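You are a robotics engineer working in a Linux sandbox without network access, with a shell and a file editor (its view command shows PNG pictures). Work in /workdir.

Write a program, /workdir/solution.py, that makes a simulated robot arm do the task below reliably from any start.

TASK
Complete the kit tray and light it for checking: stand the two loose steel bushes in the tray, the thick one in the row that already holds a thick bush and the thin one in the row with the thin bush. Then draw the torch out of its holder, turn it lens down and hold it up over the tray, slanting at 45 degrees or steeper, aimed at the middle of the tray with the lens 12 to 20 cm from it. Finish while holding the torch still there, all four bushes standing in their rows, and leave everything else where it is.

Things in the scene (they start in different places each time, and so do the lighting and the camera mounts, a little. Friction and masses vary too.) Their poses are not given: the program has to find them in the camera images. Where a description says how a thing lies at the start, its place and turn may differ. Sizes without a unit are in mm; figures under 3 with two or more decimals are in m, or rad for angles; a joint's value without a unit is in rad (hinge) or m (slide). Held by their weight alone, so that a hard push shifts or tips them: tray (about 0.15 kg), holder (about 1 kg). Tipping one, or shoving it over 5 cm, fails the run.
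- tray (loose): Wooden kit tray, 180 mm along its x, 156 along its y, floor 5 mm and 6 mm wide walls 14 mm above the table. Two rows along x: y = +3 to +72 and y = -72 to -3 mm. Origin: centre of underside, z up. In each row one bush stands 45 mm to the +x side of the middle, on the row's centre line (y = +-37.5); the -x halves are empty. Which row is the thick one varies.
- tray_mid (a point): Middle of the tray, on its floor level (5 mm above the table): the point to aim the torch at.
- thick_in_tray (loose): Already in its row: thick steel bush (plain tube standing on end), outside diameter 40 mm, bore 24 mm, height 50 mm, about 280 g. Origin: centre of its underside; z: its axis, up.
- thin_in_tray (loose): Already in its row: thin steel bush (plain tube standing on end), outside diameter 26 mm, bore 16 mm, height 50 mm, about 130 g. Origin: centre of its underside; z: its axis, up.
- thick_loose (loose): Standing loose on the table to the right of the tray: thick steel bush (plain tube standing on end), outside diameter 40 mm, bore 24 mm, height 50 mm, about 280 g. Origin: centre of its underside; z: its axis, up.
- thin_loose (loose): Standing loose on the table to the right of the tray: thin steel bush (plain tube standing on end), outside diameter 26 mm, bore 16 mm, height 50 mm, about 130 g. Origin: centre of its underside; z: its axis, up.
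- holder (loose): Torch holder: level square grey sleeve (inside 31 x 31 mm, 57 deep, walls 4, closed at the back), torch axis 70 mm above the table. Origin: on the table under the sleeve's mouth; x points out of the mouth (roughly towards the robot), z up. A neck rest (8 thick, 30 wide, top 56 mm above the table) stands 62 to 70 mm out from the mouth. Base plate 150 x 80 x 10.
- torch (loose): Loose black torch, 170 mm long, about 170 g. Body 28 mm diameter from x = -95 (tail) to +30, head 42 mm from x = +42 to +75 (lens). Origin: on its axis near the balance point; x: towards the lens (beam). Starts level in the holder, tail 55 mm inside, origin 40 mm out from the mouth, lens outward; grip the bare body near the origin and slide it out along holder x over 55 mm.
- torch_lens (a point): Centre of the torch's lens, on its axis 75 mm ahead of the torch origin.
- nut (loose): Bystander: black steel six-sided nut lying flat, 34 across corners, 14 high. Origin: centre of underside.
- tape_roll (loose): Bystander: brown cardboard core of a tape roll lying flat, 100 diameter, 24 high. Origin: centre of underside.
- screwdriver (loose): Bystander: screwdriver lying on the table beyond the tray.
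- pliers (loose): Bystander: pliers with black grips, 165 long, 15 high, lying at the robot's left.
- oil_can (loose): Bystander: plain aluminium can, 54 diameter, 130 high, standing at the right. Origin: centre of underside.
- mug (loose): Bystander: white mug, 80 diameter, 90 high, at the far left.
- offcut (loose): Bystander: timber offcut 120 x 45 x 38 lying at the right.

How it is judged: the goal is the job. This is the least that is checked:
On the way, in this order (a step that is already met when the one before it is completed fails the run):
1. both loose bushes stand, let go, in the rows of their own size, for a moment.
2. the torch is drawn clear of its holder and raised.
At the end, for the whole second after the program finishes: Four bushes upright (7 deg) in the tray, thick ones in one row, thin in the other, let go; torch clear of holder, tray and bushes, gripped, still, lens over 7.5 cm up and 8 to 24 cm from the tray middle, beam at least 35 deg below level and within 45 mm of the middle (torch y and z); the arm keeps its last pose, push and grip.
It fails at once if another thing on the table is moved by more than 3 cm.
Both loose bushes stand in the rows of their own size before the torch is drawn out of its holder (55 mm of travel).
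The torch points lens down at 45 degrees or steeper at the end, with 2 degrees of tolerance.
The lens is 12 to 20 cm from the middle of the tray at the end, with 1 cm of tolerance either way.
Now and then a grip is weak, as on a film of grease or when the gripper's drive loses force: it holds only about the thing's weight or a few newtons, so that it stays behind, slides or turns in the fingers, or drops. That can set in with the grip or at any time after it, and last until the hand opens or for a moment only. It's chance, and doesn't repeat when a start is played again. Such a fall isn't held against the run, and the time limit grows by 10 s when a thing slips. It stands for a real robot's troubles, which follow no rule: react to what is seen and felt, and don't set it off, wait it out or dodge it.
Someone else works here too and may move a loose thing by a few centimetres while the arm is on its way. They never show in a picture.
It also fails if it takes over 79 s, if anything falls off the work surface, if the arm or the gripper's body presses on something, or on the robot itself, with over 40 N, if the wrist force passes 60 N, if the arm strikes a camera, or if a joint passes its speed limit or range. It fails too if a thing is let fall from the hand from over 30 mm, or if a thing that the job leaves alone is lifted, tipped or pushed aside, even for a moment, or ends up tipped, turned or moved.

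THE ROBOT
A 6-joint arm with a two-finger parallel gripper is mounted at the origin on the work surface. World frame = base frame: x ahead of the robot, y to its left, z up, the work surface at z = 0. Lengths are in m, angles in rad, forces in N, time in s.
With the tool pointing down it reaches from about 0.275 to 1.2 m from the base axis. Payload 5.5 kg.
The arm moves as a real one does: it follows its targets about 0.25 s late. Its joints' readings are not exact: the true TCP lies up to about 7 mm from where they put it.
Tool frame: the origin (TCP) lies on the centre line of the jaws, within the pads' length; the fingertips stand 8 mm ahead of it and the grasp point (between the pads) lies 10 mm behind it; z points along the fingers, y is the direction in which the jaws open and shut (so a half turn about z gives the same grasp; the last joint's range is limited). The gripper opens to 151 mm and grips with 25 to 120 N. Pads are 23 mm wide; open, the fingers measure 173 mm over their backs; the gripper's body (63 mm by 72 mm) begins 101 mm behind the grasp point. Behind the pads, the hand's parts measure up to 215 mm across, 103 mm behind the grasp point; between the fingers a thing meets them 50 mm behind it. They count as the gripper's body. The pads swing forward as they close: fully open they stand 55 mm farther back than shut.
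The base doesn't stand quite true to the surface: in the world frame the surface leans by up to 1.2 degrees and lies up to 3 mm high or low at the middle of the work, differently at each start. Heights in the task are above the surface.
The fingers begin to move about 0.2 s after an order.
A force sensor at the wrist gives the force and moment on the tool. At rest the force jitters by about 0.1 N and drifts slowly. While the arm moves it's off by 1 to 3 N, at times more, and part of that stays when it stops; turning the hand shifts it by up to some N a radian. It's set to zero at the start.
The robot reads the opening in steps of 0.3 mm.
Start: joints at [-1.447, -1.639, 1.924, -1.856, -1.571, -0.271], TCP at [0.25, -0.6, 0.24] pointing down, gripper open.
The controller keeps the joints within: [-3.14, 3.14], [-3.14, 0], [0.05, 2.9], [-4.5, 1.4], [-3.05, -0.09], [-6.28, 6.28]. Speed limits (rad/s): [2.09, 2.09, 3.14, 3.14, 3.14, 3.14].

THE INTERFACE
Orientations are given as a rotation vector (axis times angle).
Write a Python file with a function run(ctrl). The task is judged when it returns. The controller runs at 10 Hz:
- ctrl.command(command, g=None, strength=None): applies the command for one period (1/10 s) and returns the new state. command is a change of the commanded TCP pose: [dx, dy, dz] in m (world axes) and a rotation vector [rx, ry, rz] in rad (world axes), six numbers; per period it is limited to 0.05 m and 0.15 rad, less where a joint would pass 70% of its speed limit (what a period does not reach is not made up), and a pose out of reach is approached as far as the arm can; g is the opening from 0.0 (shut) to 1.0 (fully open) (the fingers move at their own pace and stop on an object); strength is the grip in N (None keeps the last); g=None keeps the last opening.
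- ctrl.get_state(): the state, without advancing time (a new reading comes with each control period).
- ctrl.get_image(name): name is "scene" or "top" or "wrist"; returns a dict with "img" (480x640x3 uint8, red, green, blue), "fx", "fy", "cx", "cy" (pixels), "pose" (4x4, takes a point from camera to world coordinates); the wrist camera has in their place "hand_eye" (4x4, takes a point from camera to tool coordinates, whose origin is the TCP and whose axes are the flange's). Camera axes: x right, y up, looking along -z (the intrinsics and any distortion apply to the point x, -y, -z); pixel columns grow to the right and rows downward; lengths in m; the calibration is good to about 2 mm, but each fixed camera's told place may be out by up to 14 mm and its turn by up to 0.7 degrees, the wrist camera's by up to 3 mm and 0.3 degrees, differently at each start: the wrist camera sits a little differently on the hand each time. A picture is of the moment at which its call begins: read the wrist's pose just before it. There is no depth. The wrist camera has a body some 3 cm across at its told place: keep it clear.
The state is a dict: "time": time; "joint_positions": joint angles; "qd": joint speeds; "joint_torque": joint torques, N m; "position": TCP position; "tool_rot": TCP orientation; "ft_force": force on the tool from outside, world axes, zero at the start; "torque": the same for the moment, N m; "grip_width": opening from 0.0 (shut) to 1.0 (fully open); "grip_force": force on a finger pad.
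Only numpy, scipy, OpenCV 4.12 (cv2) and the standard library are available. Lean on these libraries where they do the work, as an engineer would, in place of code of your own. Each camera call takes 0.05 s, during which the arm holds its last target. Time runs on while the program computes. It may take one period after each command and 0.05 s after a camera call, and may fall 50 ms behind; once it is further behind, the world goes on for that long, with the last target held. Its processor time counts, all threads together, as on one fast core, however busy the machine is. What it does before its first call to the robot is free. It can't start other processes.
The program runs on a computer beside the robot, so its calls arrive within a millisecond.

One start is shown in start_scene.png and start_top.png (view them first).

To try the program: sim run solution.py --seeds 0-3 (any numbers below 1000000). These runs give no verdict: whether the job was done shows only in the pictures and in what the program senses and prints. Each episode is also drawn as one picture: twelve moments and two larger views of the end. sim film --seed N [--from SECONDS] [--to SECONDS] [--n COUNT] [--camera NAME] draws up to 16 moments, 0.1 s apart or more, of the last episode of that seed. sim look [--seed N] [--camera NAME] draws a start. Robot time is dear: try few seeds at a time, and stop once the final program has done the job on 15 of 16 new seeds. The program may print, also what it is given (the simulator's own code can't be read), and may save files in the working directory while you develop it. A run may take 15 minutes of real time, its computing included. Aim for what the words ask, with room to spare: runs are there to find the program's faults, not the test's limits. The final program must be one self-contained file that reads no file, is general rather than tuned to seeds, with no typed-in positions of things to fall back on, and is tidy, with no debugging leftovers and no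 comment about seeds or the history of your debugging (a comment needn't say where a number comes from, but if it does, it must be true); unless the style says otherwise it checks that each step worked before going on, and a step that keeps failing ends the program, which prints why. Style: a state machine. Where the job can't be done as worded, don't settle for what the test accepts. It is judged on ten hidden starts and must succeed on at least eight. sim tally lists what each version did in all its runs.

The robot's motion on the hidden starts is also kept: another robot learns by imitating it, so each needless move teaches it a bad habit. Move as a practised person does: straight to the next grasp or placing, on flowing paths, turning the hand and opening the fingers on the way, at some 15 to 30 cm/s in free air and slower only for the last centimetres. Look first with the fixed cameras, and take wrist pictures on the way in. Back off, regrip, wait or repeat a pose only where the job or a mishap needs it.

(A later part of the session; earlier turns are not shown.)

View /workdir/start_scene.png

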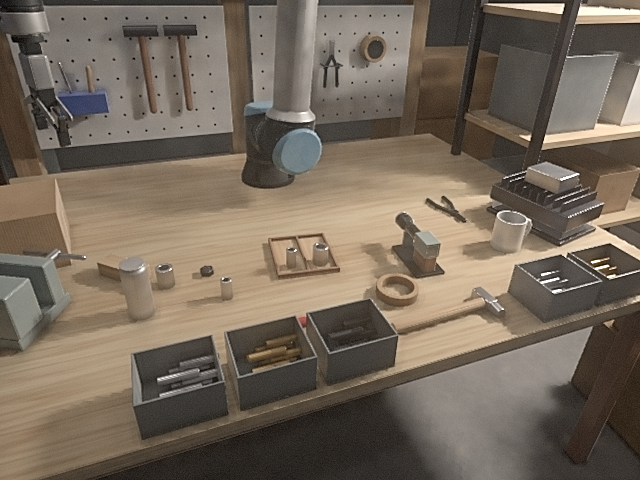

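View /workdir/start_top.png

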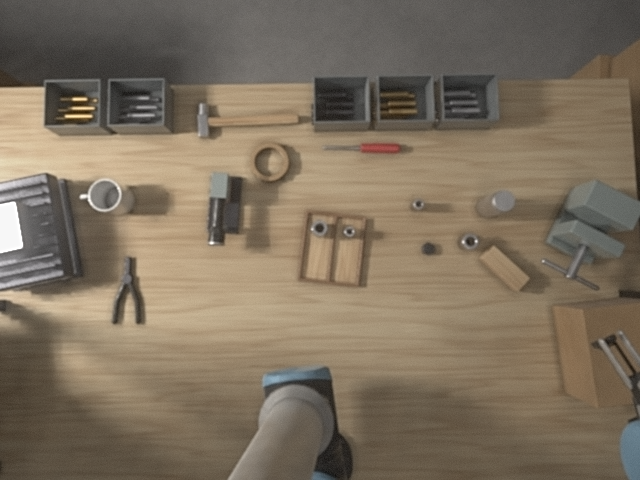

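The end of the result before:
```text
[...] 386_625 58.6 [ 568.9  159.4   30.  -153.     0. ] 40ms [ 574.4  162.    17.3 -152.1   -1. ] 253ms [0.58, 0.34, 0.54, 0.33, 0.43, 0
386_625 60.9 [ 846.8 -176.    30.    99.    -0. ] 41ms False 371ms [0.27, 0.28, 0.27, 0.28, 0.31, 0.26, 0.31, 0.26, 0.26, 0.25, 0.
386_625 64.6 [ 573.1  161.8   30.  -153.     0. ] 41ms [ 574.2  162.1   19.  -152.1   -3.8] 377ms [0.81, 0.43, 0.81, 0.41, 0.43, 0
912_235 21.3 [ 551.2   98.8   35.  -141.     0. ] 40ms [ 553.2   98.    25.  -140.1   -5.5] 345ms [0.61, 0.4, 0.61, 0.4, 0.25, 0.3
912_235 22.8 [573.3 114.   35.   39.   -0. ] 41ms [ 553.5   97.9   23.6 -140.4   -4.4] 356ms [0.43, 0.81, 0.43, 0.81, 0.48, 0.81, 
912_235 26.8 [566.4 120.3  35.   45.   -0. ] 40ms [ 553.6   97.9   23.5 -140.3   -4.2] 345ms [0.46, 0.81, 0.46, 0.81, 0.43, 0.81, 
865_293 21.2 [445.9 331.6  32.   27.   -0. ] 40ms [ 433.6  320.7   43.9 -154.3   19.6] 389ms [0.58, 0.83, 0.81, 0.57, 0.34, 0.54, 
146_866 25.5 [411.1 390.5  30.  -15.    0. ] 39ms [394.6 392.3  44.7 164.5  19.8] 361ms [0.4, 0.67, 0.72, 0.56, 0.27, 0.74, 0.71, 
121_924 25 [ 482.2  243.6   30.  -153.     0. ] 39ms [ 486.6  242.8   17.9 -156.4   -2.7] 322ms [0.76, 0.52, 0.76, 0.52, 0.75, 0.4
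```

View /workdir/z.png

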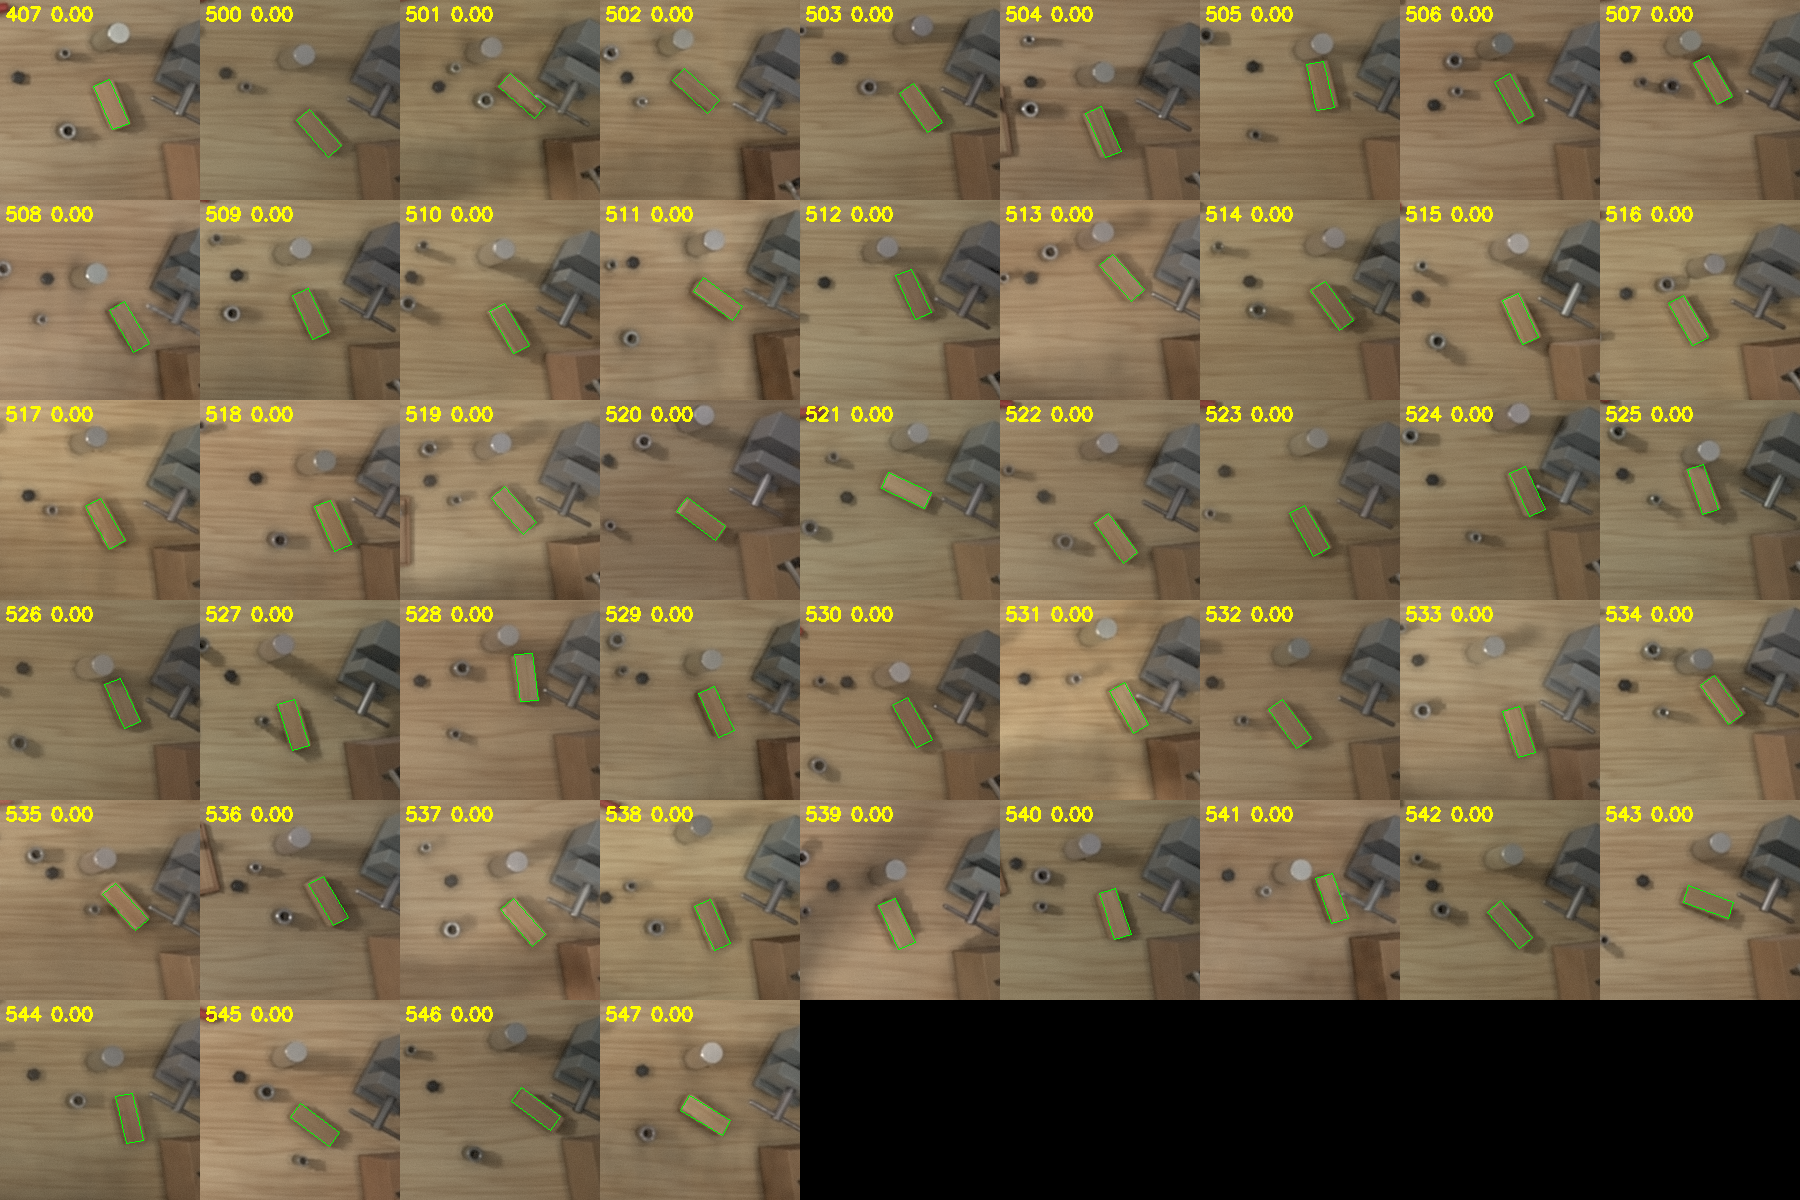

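```bash
cd /workdir && md5sum solution.py; for s in 407 527 529 534; do sim run solution.py --seeds $s | grep -v "GRIP_\|CARRY\|SURVEY\|DRAW_\|AIM\|printed\|REACH_\|SET_\|^1 run"; done
```

View /workdir/pics/film_64_405.png

```text
31a352b30a37532a32d1199c03efdb6c  solution.py
seed 407: ran (24.0 s, 0.25 s of it while the program computed)
  peaks (forces smoothed over 0.04 s; joint_speed as a share of its limit): {'wrist_N': 22.6, 'joint_speed': 0.61}
     22.6 s  slant 56 deg, lens 16.0 cm from the tray's middle, beam 1 mm off it
     22.6 s  DONE
seed 407 drawn, picture: /workdir/pics/film_66_407.png
seed 527: ran (21.47 s, 0.23 s of it while the program computed)
  peaks (forces smoothed over 0.04 s; joint_speed as a share of its limit): {'wrist_N': 20.15, 'joint_speed': 0.5}
     20.1 s  slant 56 deg, lens 16.0 cm from the tray's middle, beam 1 mm off it
     20.1 s  DONE
seed 527 drawn, picture: /workdir/pics/film_67_527.png
seed 529: ran (23.27 s, 0.27 s of it while the program computed)
  peaks (forces smoothed over 0.04 s; joint_speed as a share of its limit): {'wrist_N': 21.13, 'joint_speed': 0.45}; upsets: ['thick_loose was moved 34 mm at 3.3 s']
     21.9 s  slant 56 deg, lens 16.0 cm from the tray's middle, beam 1 mm off it
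     21.9 s  DONE
seed 529 drawn, picture: /workdir/pics/film_68_529.png
seed 534: ran (25.48 s, 0.33 s of it while the program computed)
  peaks (forces smoothed over 0.04 s; joint_speed as a share of its limit): {'wrist_N': 28.81, 'joint_speed': 0.43}
     24.1 s  slant 56 deg, lens 16.0 cm from the tray's middle, beam 1 mm off it
     24.1 s  DONE
seed 534 drawn, picture: /workdir/pics/film_69_534.png
```

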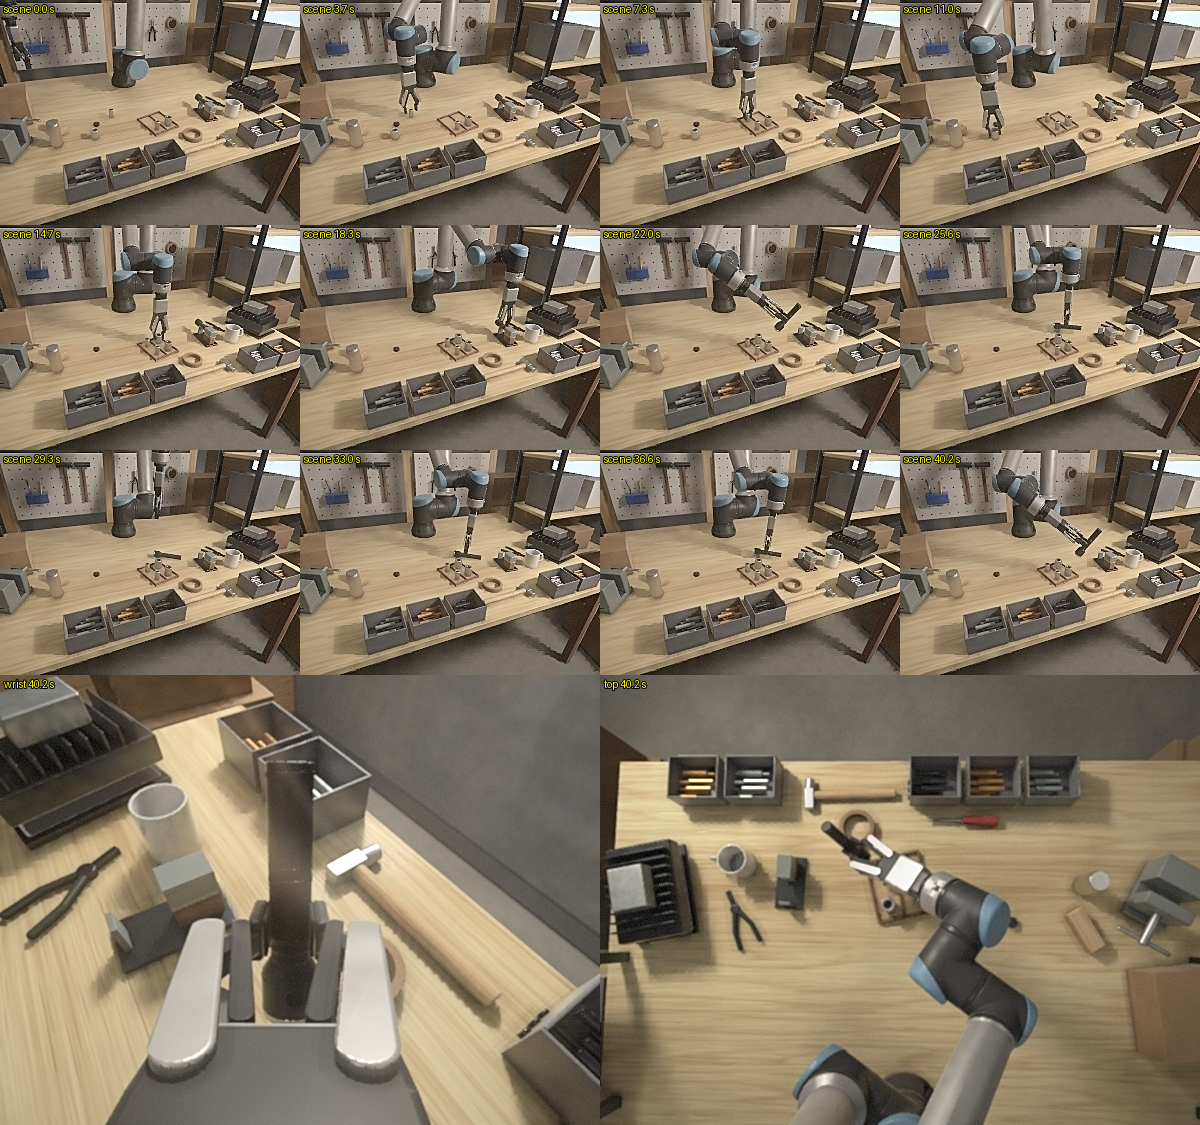

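```bash
cd /workdir && sim run solution.py --seeds 600-603 | tee f1.txt | grep -v "GRIP_\|CARRY\|SURVEY\|DRAW_\|AIM\|printed\|REACH_\|SET_"
```

```text
seed 600: ran (22.27 s, 0.27 s of it while the program computed)
  peaks (forces smoothed over 0.04 s; joint_speed as a share of its limit): {'wrist_N': 23.46, 'joint_speed': 0.49}
     20.9 s  slant 56 deg, lens 16.0 cm from the tray's middle, beam 0 mm off it
     20.9 s  DONE
seed 601: ran (22.38 s, 0.23 s of it while the program computed)
  peaks (forces smoothed over 0.04 s; joint_speed as a share of its limit): {'wrist_N': 25.38, 'joint_speed': 0.41}
     21.0 s  slant 56 deg, lens 16.0 cm from the tray's middle, beam 1 mm off it
     21.0 s  DONE
seed 602: ran (22.29 s, 0.29 s of it while the program computed)
  peaks (forces smoothed over 0.04 s; joint_speed as a share of its limit): {'wrist_N': 14.87, 'joint_speed': 0.45}
     20.9 s  slant 56 deg, lens 16.0 cm from the tray's middle, beam 1 mm off it
     20.9 s  DONE
seed 603: ran (24.67 s, 0.32 s of it while the program computed)
  peaks (forces smoothed over 0.04 s; joint_speed as a share of its limit): {'wrist_N': 23.84, 'joint_speed': 0.55}
      6.4 s  the grip on the thin bush gave way
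     23.3 s  slant 56 deg, lens 16.0 cm from the tray's middle, beam 1 mm off it
     23.3 s  DONE
seed 600 drawn, picture: /workdir/pics/film_73_600.png
seed 601 drawn, picture: /workdir/pics/film_73_601.png
seed 602 drawn, picture: /workdir/pics/film_73_602.png
seed 603 drawn, picture: /workdir/pics/film_73_603.png
4 run
```

```bash
cd /workdir && sim run solution.py --seeds 604-607 | tee f2.txt | grep -v "GRIP_\|CARRY\|SURVEY\|DRAW_\|AIM\|printed\|REACH_\|SET_"
```

```text
seed 604: ran (23.73 s, 0.23 s of it while the program computed)
  peaks (forces smoothed over 0.04 s; joint_speed as a share of its limit): {'wrist_N': 24.76, 'joint_speed': 0.5}; upsets: ['thick_loose was moved 19 mm at 8.5 s']
     22.4 s  slant 56 deg, lens 16.0 cm from the tray's middle, beam 1 mm off it
     22.4 s  DONE
seed 605: ran (22.25 s, 0.3 s of it while the program computed)
  peaks (forces smoothed over 0.04 s; joint_speed as a share of its limit): {'wrist_N': 21.25, 'joint_speed': 0.6}
     20.9 s  slant 56 deg, lens 16.0 cm from the tray's middle, beam 1 mm off it
     20.9 s  DONE
seed 606: ran (22.19 s, 0.29 s of it while the program computed)
  peaks (forces smoothed over 0.04 s; joint_speed as a share of its limit): {'wrist_N': 19.11, 'joint_speed': 0.56}; upsets: ['thick_loose was moved 31 mm at 1.3 s']
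     20.8 s  slant 56 deg, lens 16.0 cm from the tray's middle, beam 1 mm off it
     20.8 s  DONE
seed 607: ran (22.09 s, 0.24 s of it while the program computed)
  peaks (forces smoothed over 0.04 s; joint_speed as a share of its limit): {'wrist_N': 20.9, 'joint_speed': 0.49}; upsets: ['thick_loose was moved 21 mm at 1.3 s']
     20.7 s  slant 56 deg, lens 16.0 cm from the tray's middle, beam 1 mm off it
     20.7 s  DONE
seed 604 drawn, picture: /workdir/pics/film_77_604.png
seed 605 drawn, picture: /workdir/pics/film_77_605.png
seed 606 drawn, picture: /workdir/pics/film_77_606.png
seed 607 drawn, picture: /workdir/pics/film_77_607.png
4 run
```

```bash
cd /workdir && sim run solution.py --seeds 608-611 | tee f3.txt | grep -v "GRIP_\|CARRY\|SURVEY\|DRAW_\|AIM\|printed\|REACH_\|SET_"
```

```text
seed 608: ran (22.04 s, 0.29 s of it while the program computed)
  peaks (forces smoothed over 0.04 s; joint_speed as a share of its limit): {'wrist_N': 17.05, 'joint_speed': 0.63}; upsets: ['thick_loose was moved 16 mm at 2.6 s']
     20.7 s  slant 56 deg, lens 16.0 cm from the tray's middle, beam 1 mm off it
     20.7 s  DONE
seed 609: ran (22.25 s, 0.25 s of it while the program computed)
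  peaks (forces smoothed over 0.04 s; joint_speed as a share of its limit): {'wrist_N': 15.47, 'joint_speed': 0.46}; upsets: ['thick_loose was moved 28 mm at 3.0 s']
     20.9 s  slant 56 deg, lens 16.0 cm from the tray's middle, beam 1 mm off it
     20.9 s  DONE
seed 610: ran (22.22 s, 0.32 s of it while the program computed)
  peaks (forces smoothed over 0.04 s; joint_speed as a share of its limit): {'wrist_N': 24.07, 'joint_speed': 0.51}
     20.9 s  slant 56 deg, lens 16.0 cm from the tray's middle, beam 1 mm off it
     20.9 s  DONE
seed 611: ran (23.01 s, 0.26 s of it while the program computed)
  peaks (forces smoothed over 0.04 s; joint_speed as a share of its limit): {'wrist_N': 24.95, 'joint_speed': 0.58}
     21.7 s  slant 56 deg, lens 16.0 cm from the tray's middle, beam 1 mm off it
     21.7 s  DONE
seed 608 drawn, picture: /workdir/pics/film_81_608.png
seed 609 drawn, picture: /workdir/pics/film_81_609.png
seed 610 drawn, picture: /workdir/pics/film_81_610.png
seed 611 drawn, picture: /workdir/pics/film_81_611.png
4 run
```

```bash
cd /workdir && sim run solution.py --seeds 612-615 | tee f4.txt | grep -v "GRIP_\|CARRY\|SURVEY\|DRAW_\|AIM\|printed\|REACH_\|SET_"
```

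```text
seed 612: ran (21.56 s, 0.31 s of it while the program computed)
  peaks (forces smoothed over 0.04 s; joint_speed as a share of its limit): {'wrist_N': 19.65, 'joint_speed': 0.53}
     20.2 s  slant 56 deg, lens 16.0 cm from the tray's middle, beam 1 mm off it
     20.2 s  DONE
seed 613: ran (21.94 s, 0.24 s of it while the program computed)
  peaks (forces smoothed over 0.04 s; joint_speed as a share of its limit): {'wrist_N': 20.76, 'joint_speed': 0.48}
     20.6 s  slant 56 deg, lens 16.0 cm from the tray's middle, beam 1 mm off it
     20.6 s  DONE
seed 614: ran (23.23 s, 0.23 s of it while the program computed)
  peaks (forces smoothed over 0.04 s; joint_speed as a share of its limit): {'wrist_N': 26.04, 'joint_speed': 0.55}
     21.9 s  slant 56 deg, lens 16.0 cm from the tray's middle, beam 1 mm off it
     21.9 s  DONE
seed 615: ran (22.6 s, 0.3 s of it while the program computed)
  peaks (forces smoothed over 0.04 s; joint_speed as a share of its limit): {'wrist_N': 19.07, 'joint_speed': 0.59}; upsets: ['thick_loose was moved 25 mm at 2.6 s']
     21.2 s  slant 56 deg, lens 16.0 cm from the tray's middle, beam 1 mm off it
     21.2 s  DONE
seed 612 drawn, picture: /workdir/pics/film_85_612.png
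seed 613 drawn, picture: /workdir/pics/film_85_613.png
seed 614 drawn, picture: /workdir/pics/film_85_614.png
seed 615 drawn, picture: /workdir/pics/film_85_615.png
4 run
```

```bash
cd /workdir && mkdir -p chk && for s in $(seq 600 615); do t=$(cat f?.txt | awk -v s="seed $s:" 'index($0,s)==1{f=1} f&&/DRAW_TORCH/{print $1; exit}'); f=$(sim film --seed $s --from 0 --to $t --n 2 --camera top | sed 's/picture: //'); cp $f chk/top_$s.png;  e=$(cat f?.txt | awk -v s="seed $s:" 'index($0,s)==1{print $4-0.1; exit}' ); e=$(grep -h "seed $s: ran" f?.txt | sed 's/.*ran (\([0-9.]*\) s.*/\1/'); f=$(sim film --seed $s --from 0 --to $e --n 2 --camera scene | sed 's/picture: //'); cp $f chk/scene_$s.png; done; python3 - <<'E'
import cv2,numpy as np
a=cv2.imread('chk/top_600.png');print(a.shape,cv2.imread('chk/scene_600.png').shape)
def two(f):
    a=cv2.imread(f);w=a.shape[1]//2;return a[:,:w],a[:,w:2*w]
def grid(ims,c,n): cv2.imwrite(n,np.vstack([np.hstack(ims[k:k+c]) for k in range(0,len(ims),c)]))
T=[];S=[]
for s in range(600,616):
    a,b=two(f'chk/top_{s}.png');h,w=a.shape[:2]
    im=b[int(.3*h):int(.75*h),int(.35*w):int(.85*w)];im=cv2.resize(im,(480,324),interpolation=cv2.INTER_CUBIC);cv2.putText(im,str(s),(5,22),0,.7,(0,255,255),2);T.append(im)
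    a,b=two(f'chk/scene_{s}.png')
    m=b.copy();m[...,2]=cv2.cvtColor(a,6);m[...,0]=m[...,1]=cv2.cvtColor(b,6)
    im=cv2.resize(m[int(.2*h):int(.78*h),int(.05*w):int(.85*w)],(640,348),interpolation=cv2.INTER_CUBIC);cv2.putText(im,str(s),(5,22),0,.7,(0,255,255),2);S.append(im)
grid(T,4,'z.png');S+= [0*S[0]]*2;grid(S,3,'z2.png')
E
```

View /workdir/z.png

View /workdir/z2.png

```text
(450, 1200, 3) (450, 1200, 3)
```

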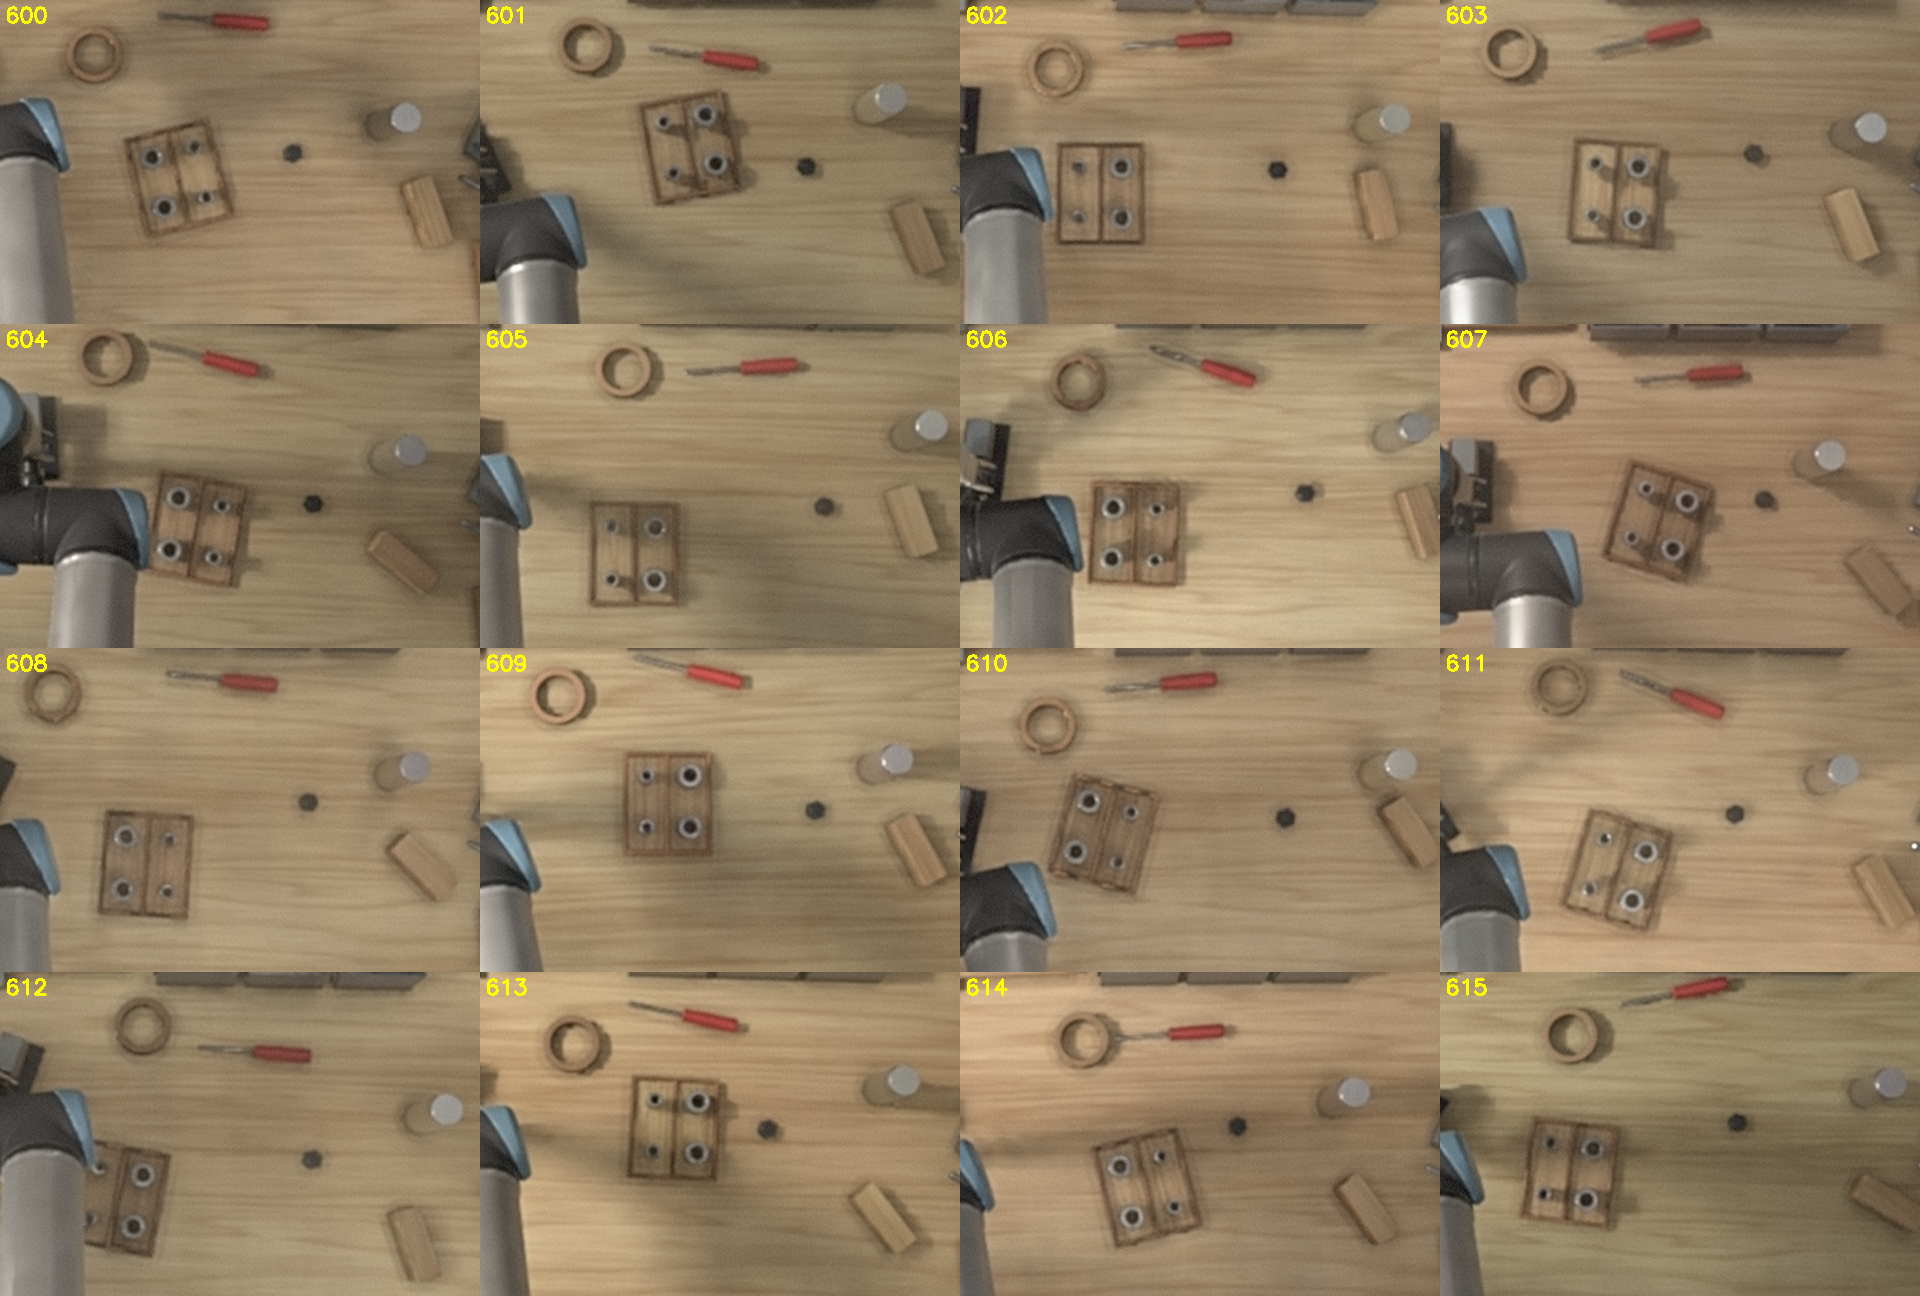

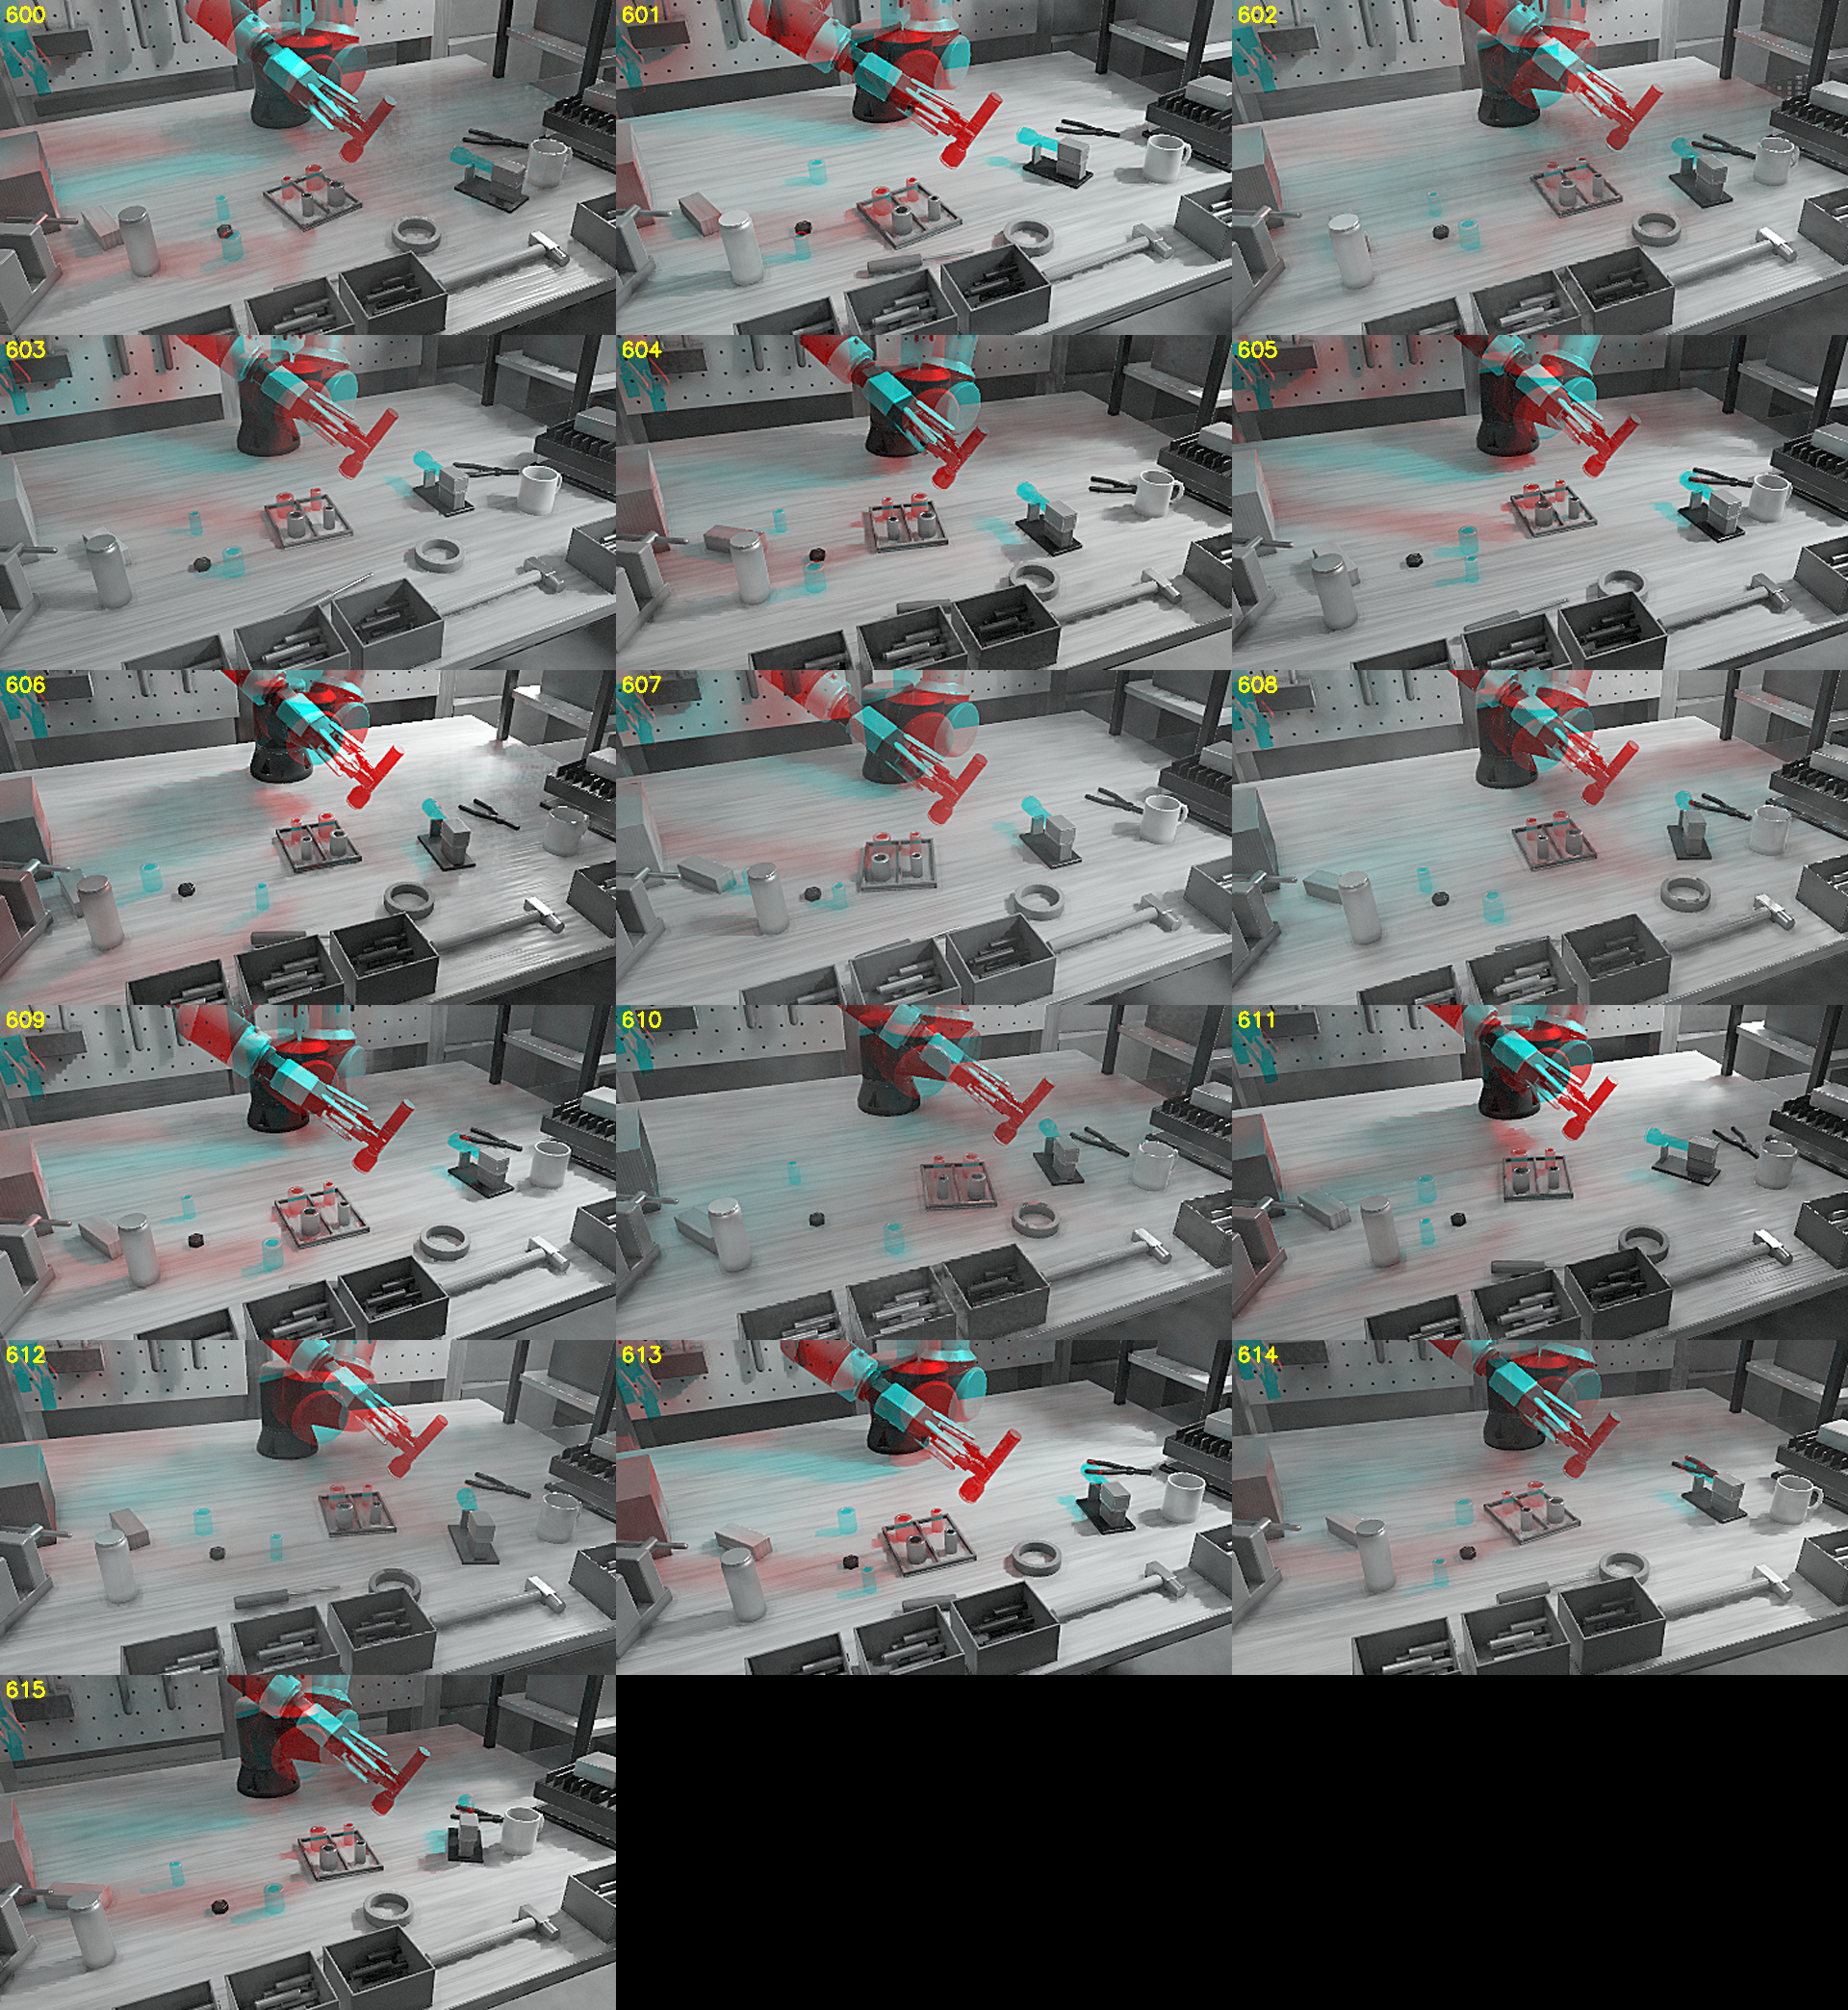

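```bash
cd /workdir && md5sum solution.py; wc -l solution.py; grep -n -i "seed\|debug\|todo\|open(\|pickle" solution.py; grep -n "^import\|^from" solution.py; sim tally | tail -40
```

```text
31a352b30a37532a32d1199c03efdb6c  solution.py
1885 solution.py
7:from collections import Counter
8:from dataclasses import dataclass
9:from enum import Enum, auto
10:from itertools import product
12:import cv2
13:import numpy as np
14:from scipy.interpolate import BSpline
15:from scipy.optimize import least_squares
16:from scipy.spatial.distance import cdist
17:from scipy.spatial.transform import Rotation
versions 1-17: 37 runs
version 18, inj_23.py: 1 runs, on seeds 23; peak wrist force 23 N, highest fall 15 mm, largest shift of a thing to be left alone 0 mm
version 19, inj_22.py: 1 runs, on seeds 22; peak wrist force 23 N, highest fall 44 mm, largest shift of a thing to be left alone 0 mm
version 20, inj_22.py: 1 runs, on seeds 22; peak wrist force 25 N, highest fall 82 mm, largest shift of a thing to be left alone 0 mm
version 21, inj_12.py: 1 runs, on seeds 12; peak wrist force 22 N, highest fall 0 mm, largest shift of a thing to be left alone 0 mm
version 22, dev.py: 2 runs, on seeds 30-31; peak wrist force 21 N, highest fall 0 mm, largest shift of a thing to be left alone 0 mm
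version 23, solution.py: 4 runs, on seeds 100-103; peak wrist force 22 N, highest fall 0 mm, largest shift of a thing to be left alone 0 mm
version 24, solution.py: 4 runs, on seeds 200-203; peak wrist force 24 N, highest fall 0 mm, largest shift of a thing to be left alone 0 mm
version 25, dev.py: 1 runs, on seeds 202; peak wrist force 23 N, highest fall 0 mm, largest shift of a thing to be left alone 0 mm
version 26, solution.py: 4 runs, on seeds 300-303; peak wrist force 22 N, highest fall 0 mm, largest shift of a thing to be left alone 0 mm
version 27, solution.py: 8 runs, on seeds 400-407; peak wrist force 26 N, highest fall 0 mm, largest shift of a thing to be left alone 0 mm
version 28, dev.py: 1 runs, on seeds 407; peak wrist force 25 N, highest fall 0 mm, largest shift of a thing to be left alone 0 mm
version 29, solution.py as it stands: 20 runs, on seeds 407,527,529,534,600-615; peak wrist force 29 N, highest fall 0 mm, largest shift of a thing to be left alone 0 mm
```

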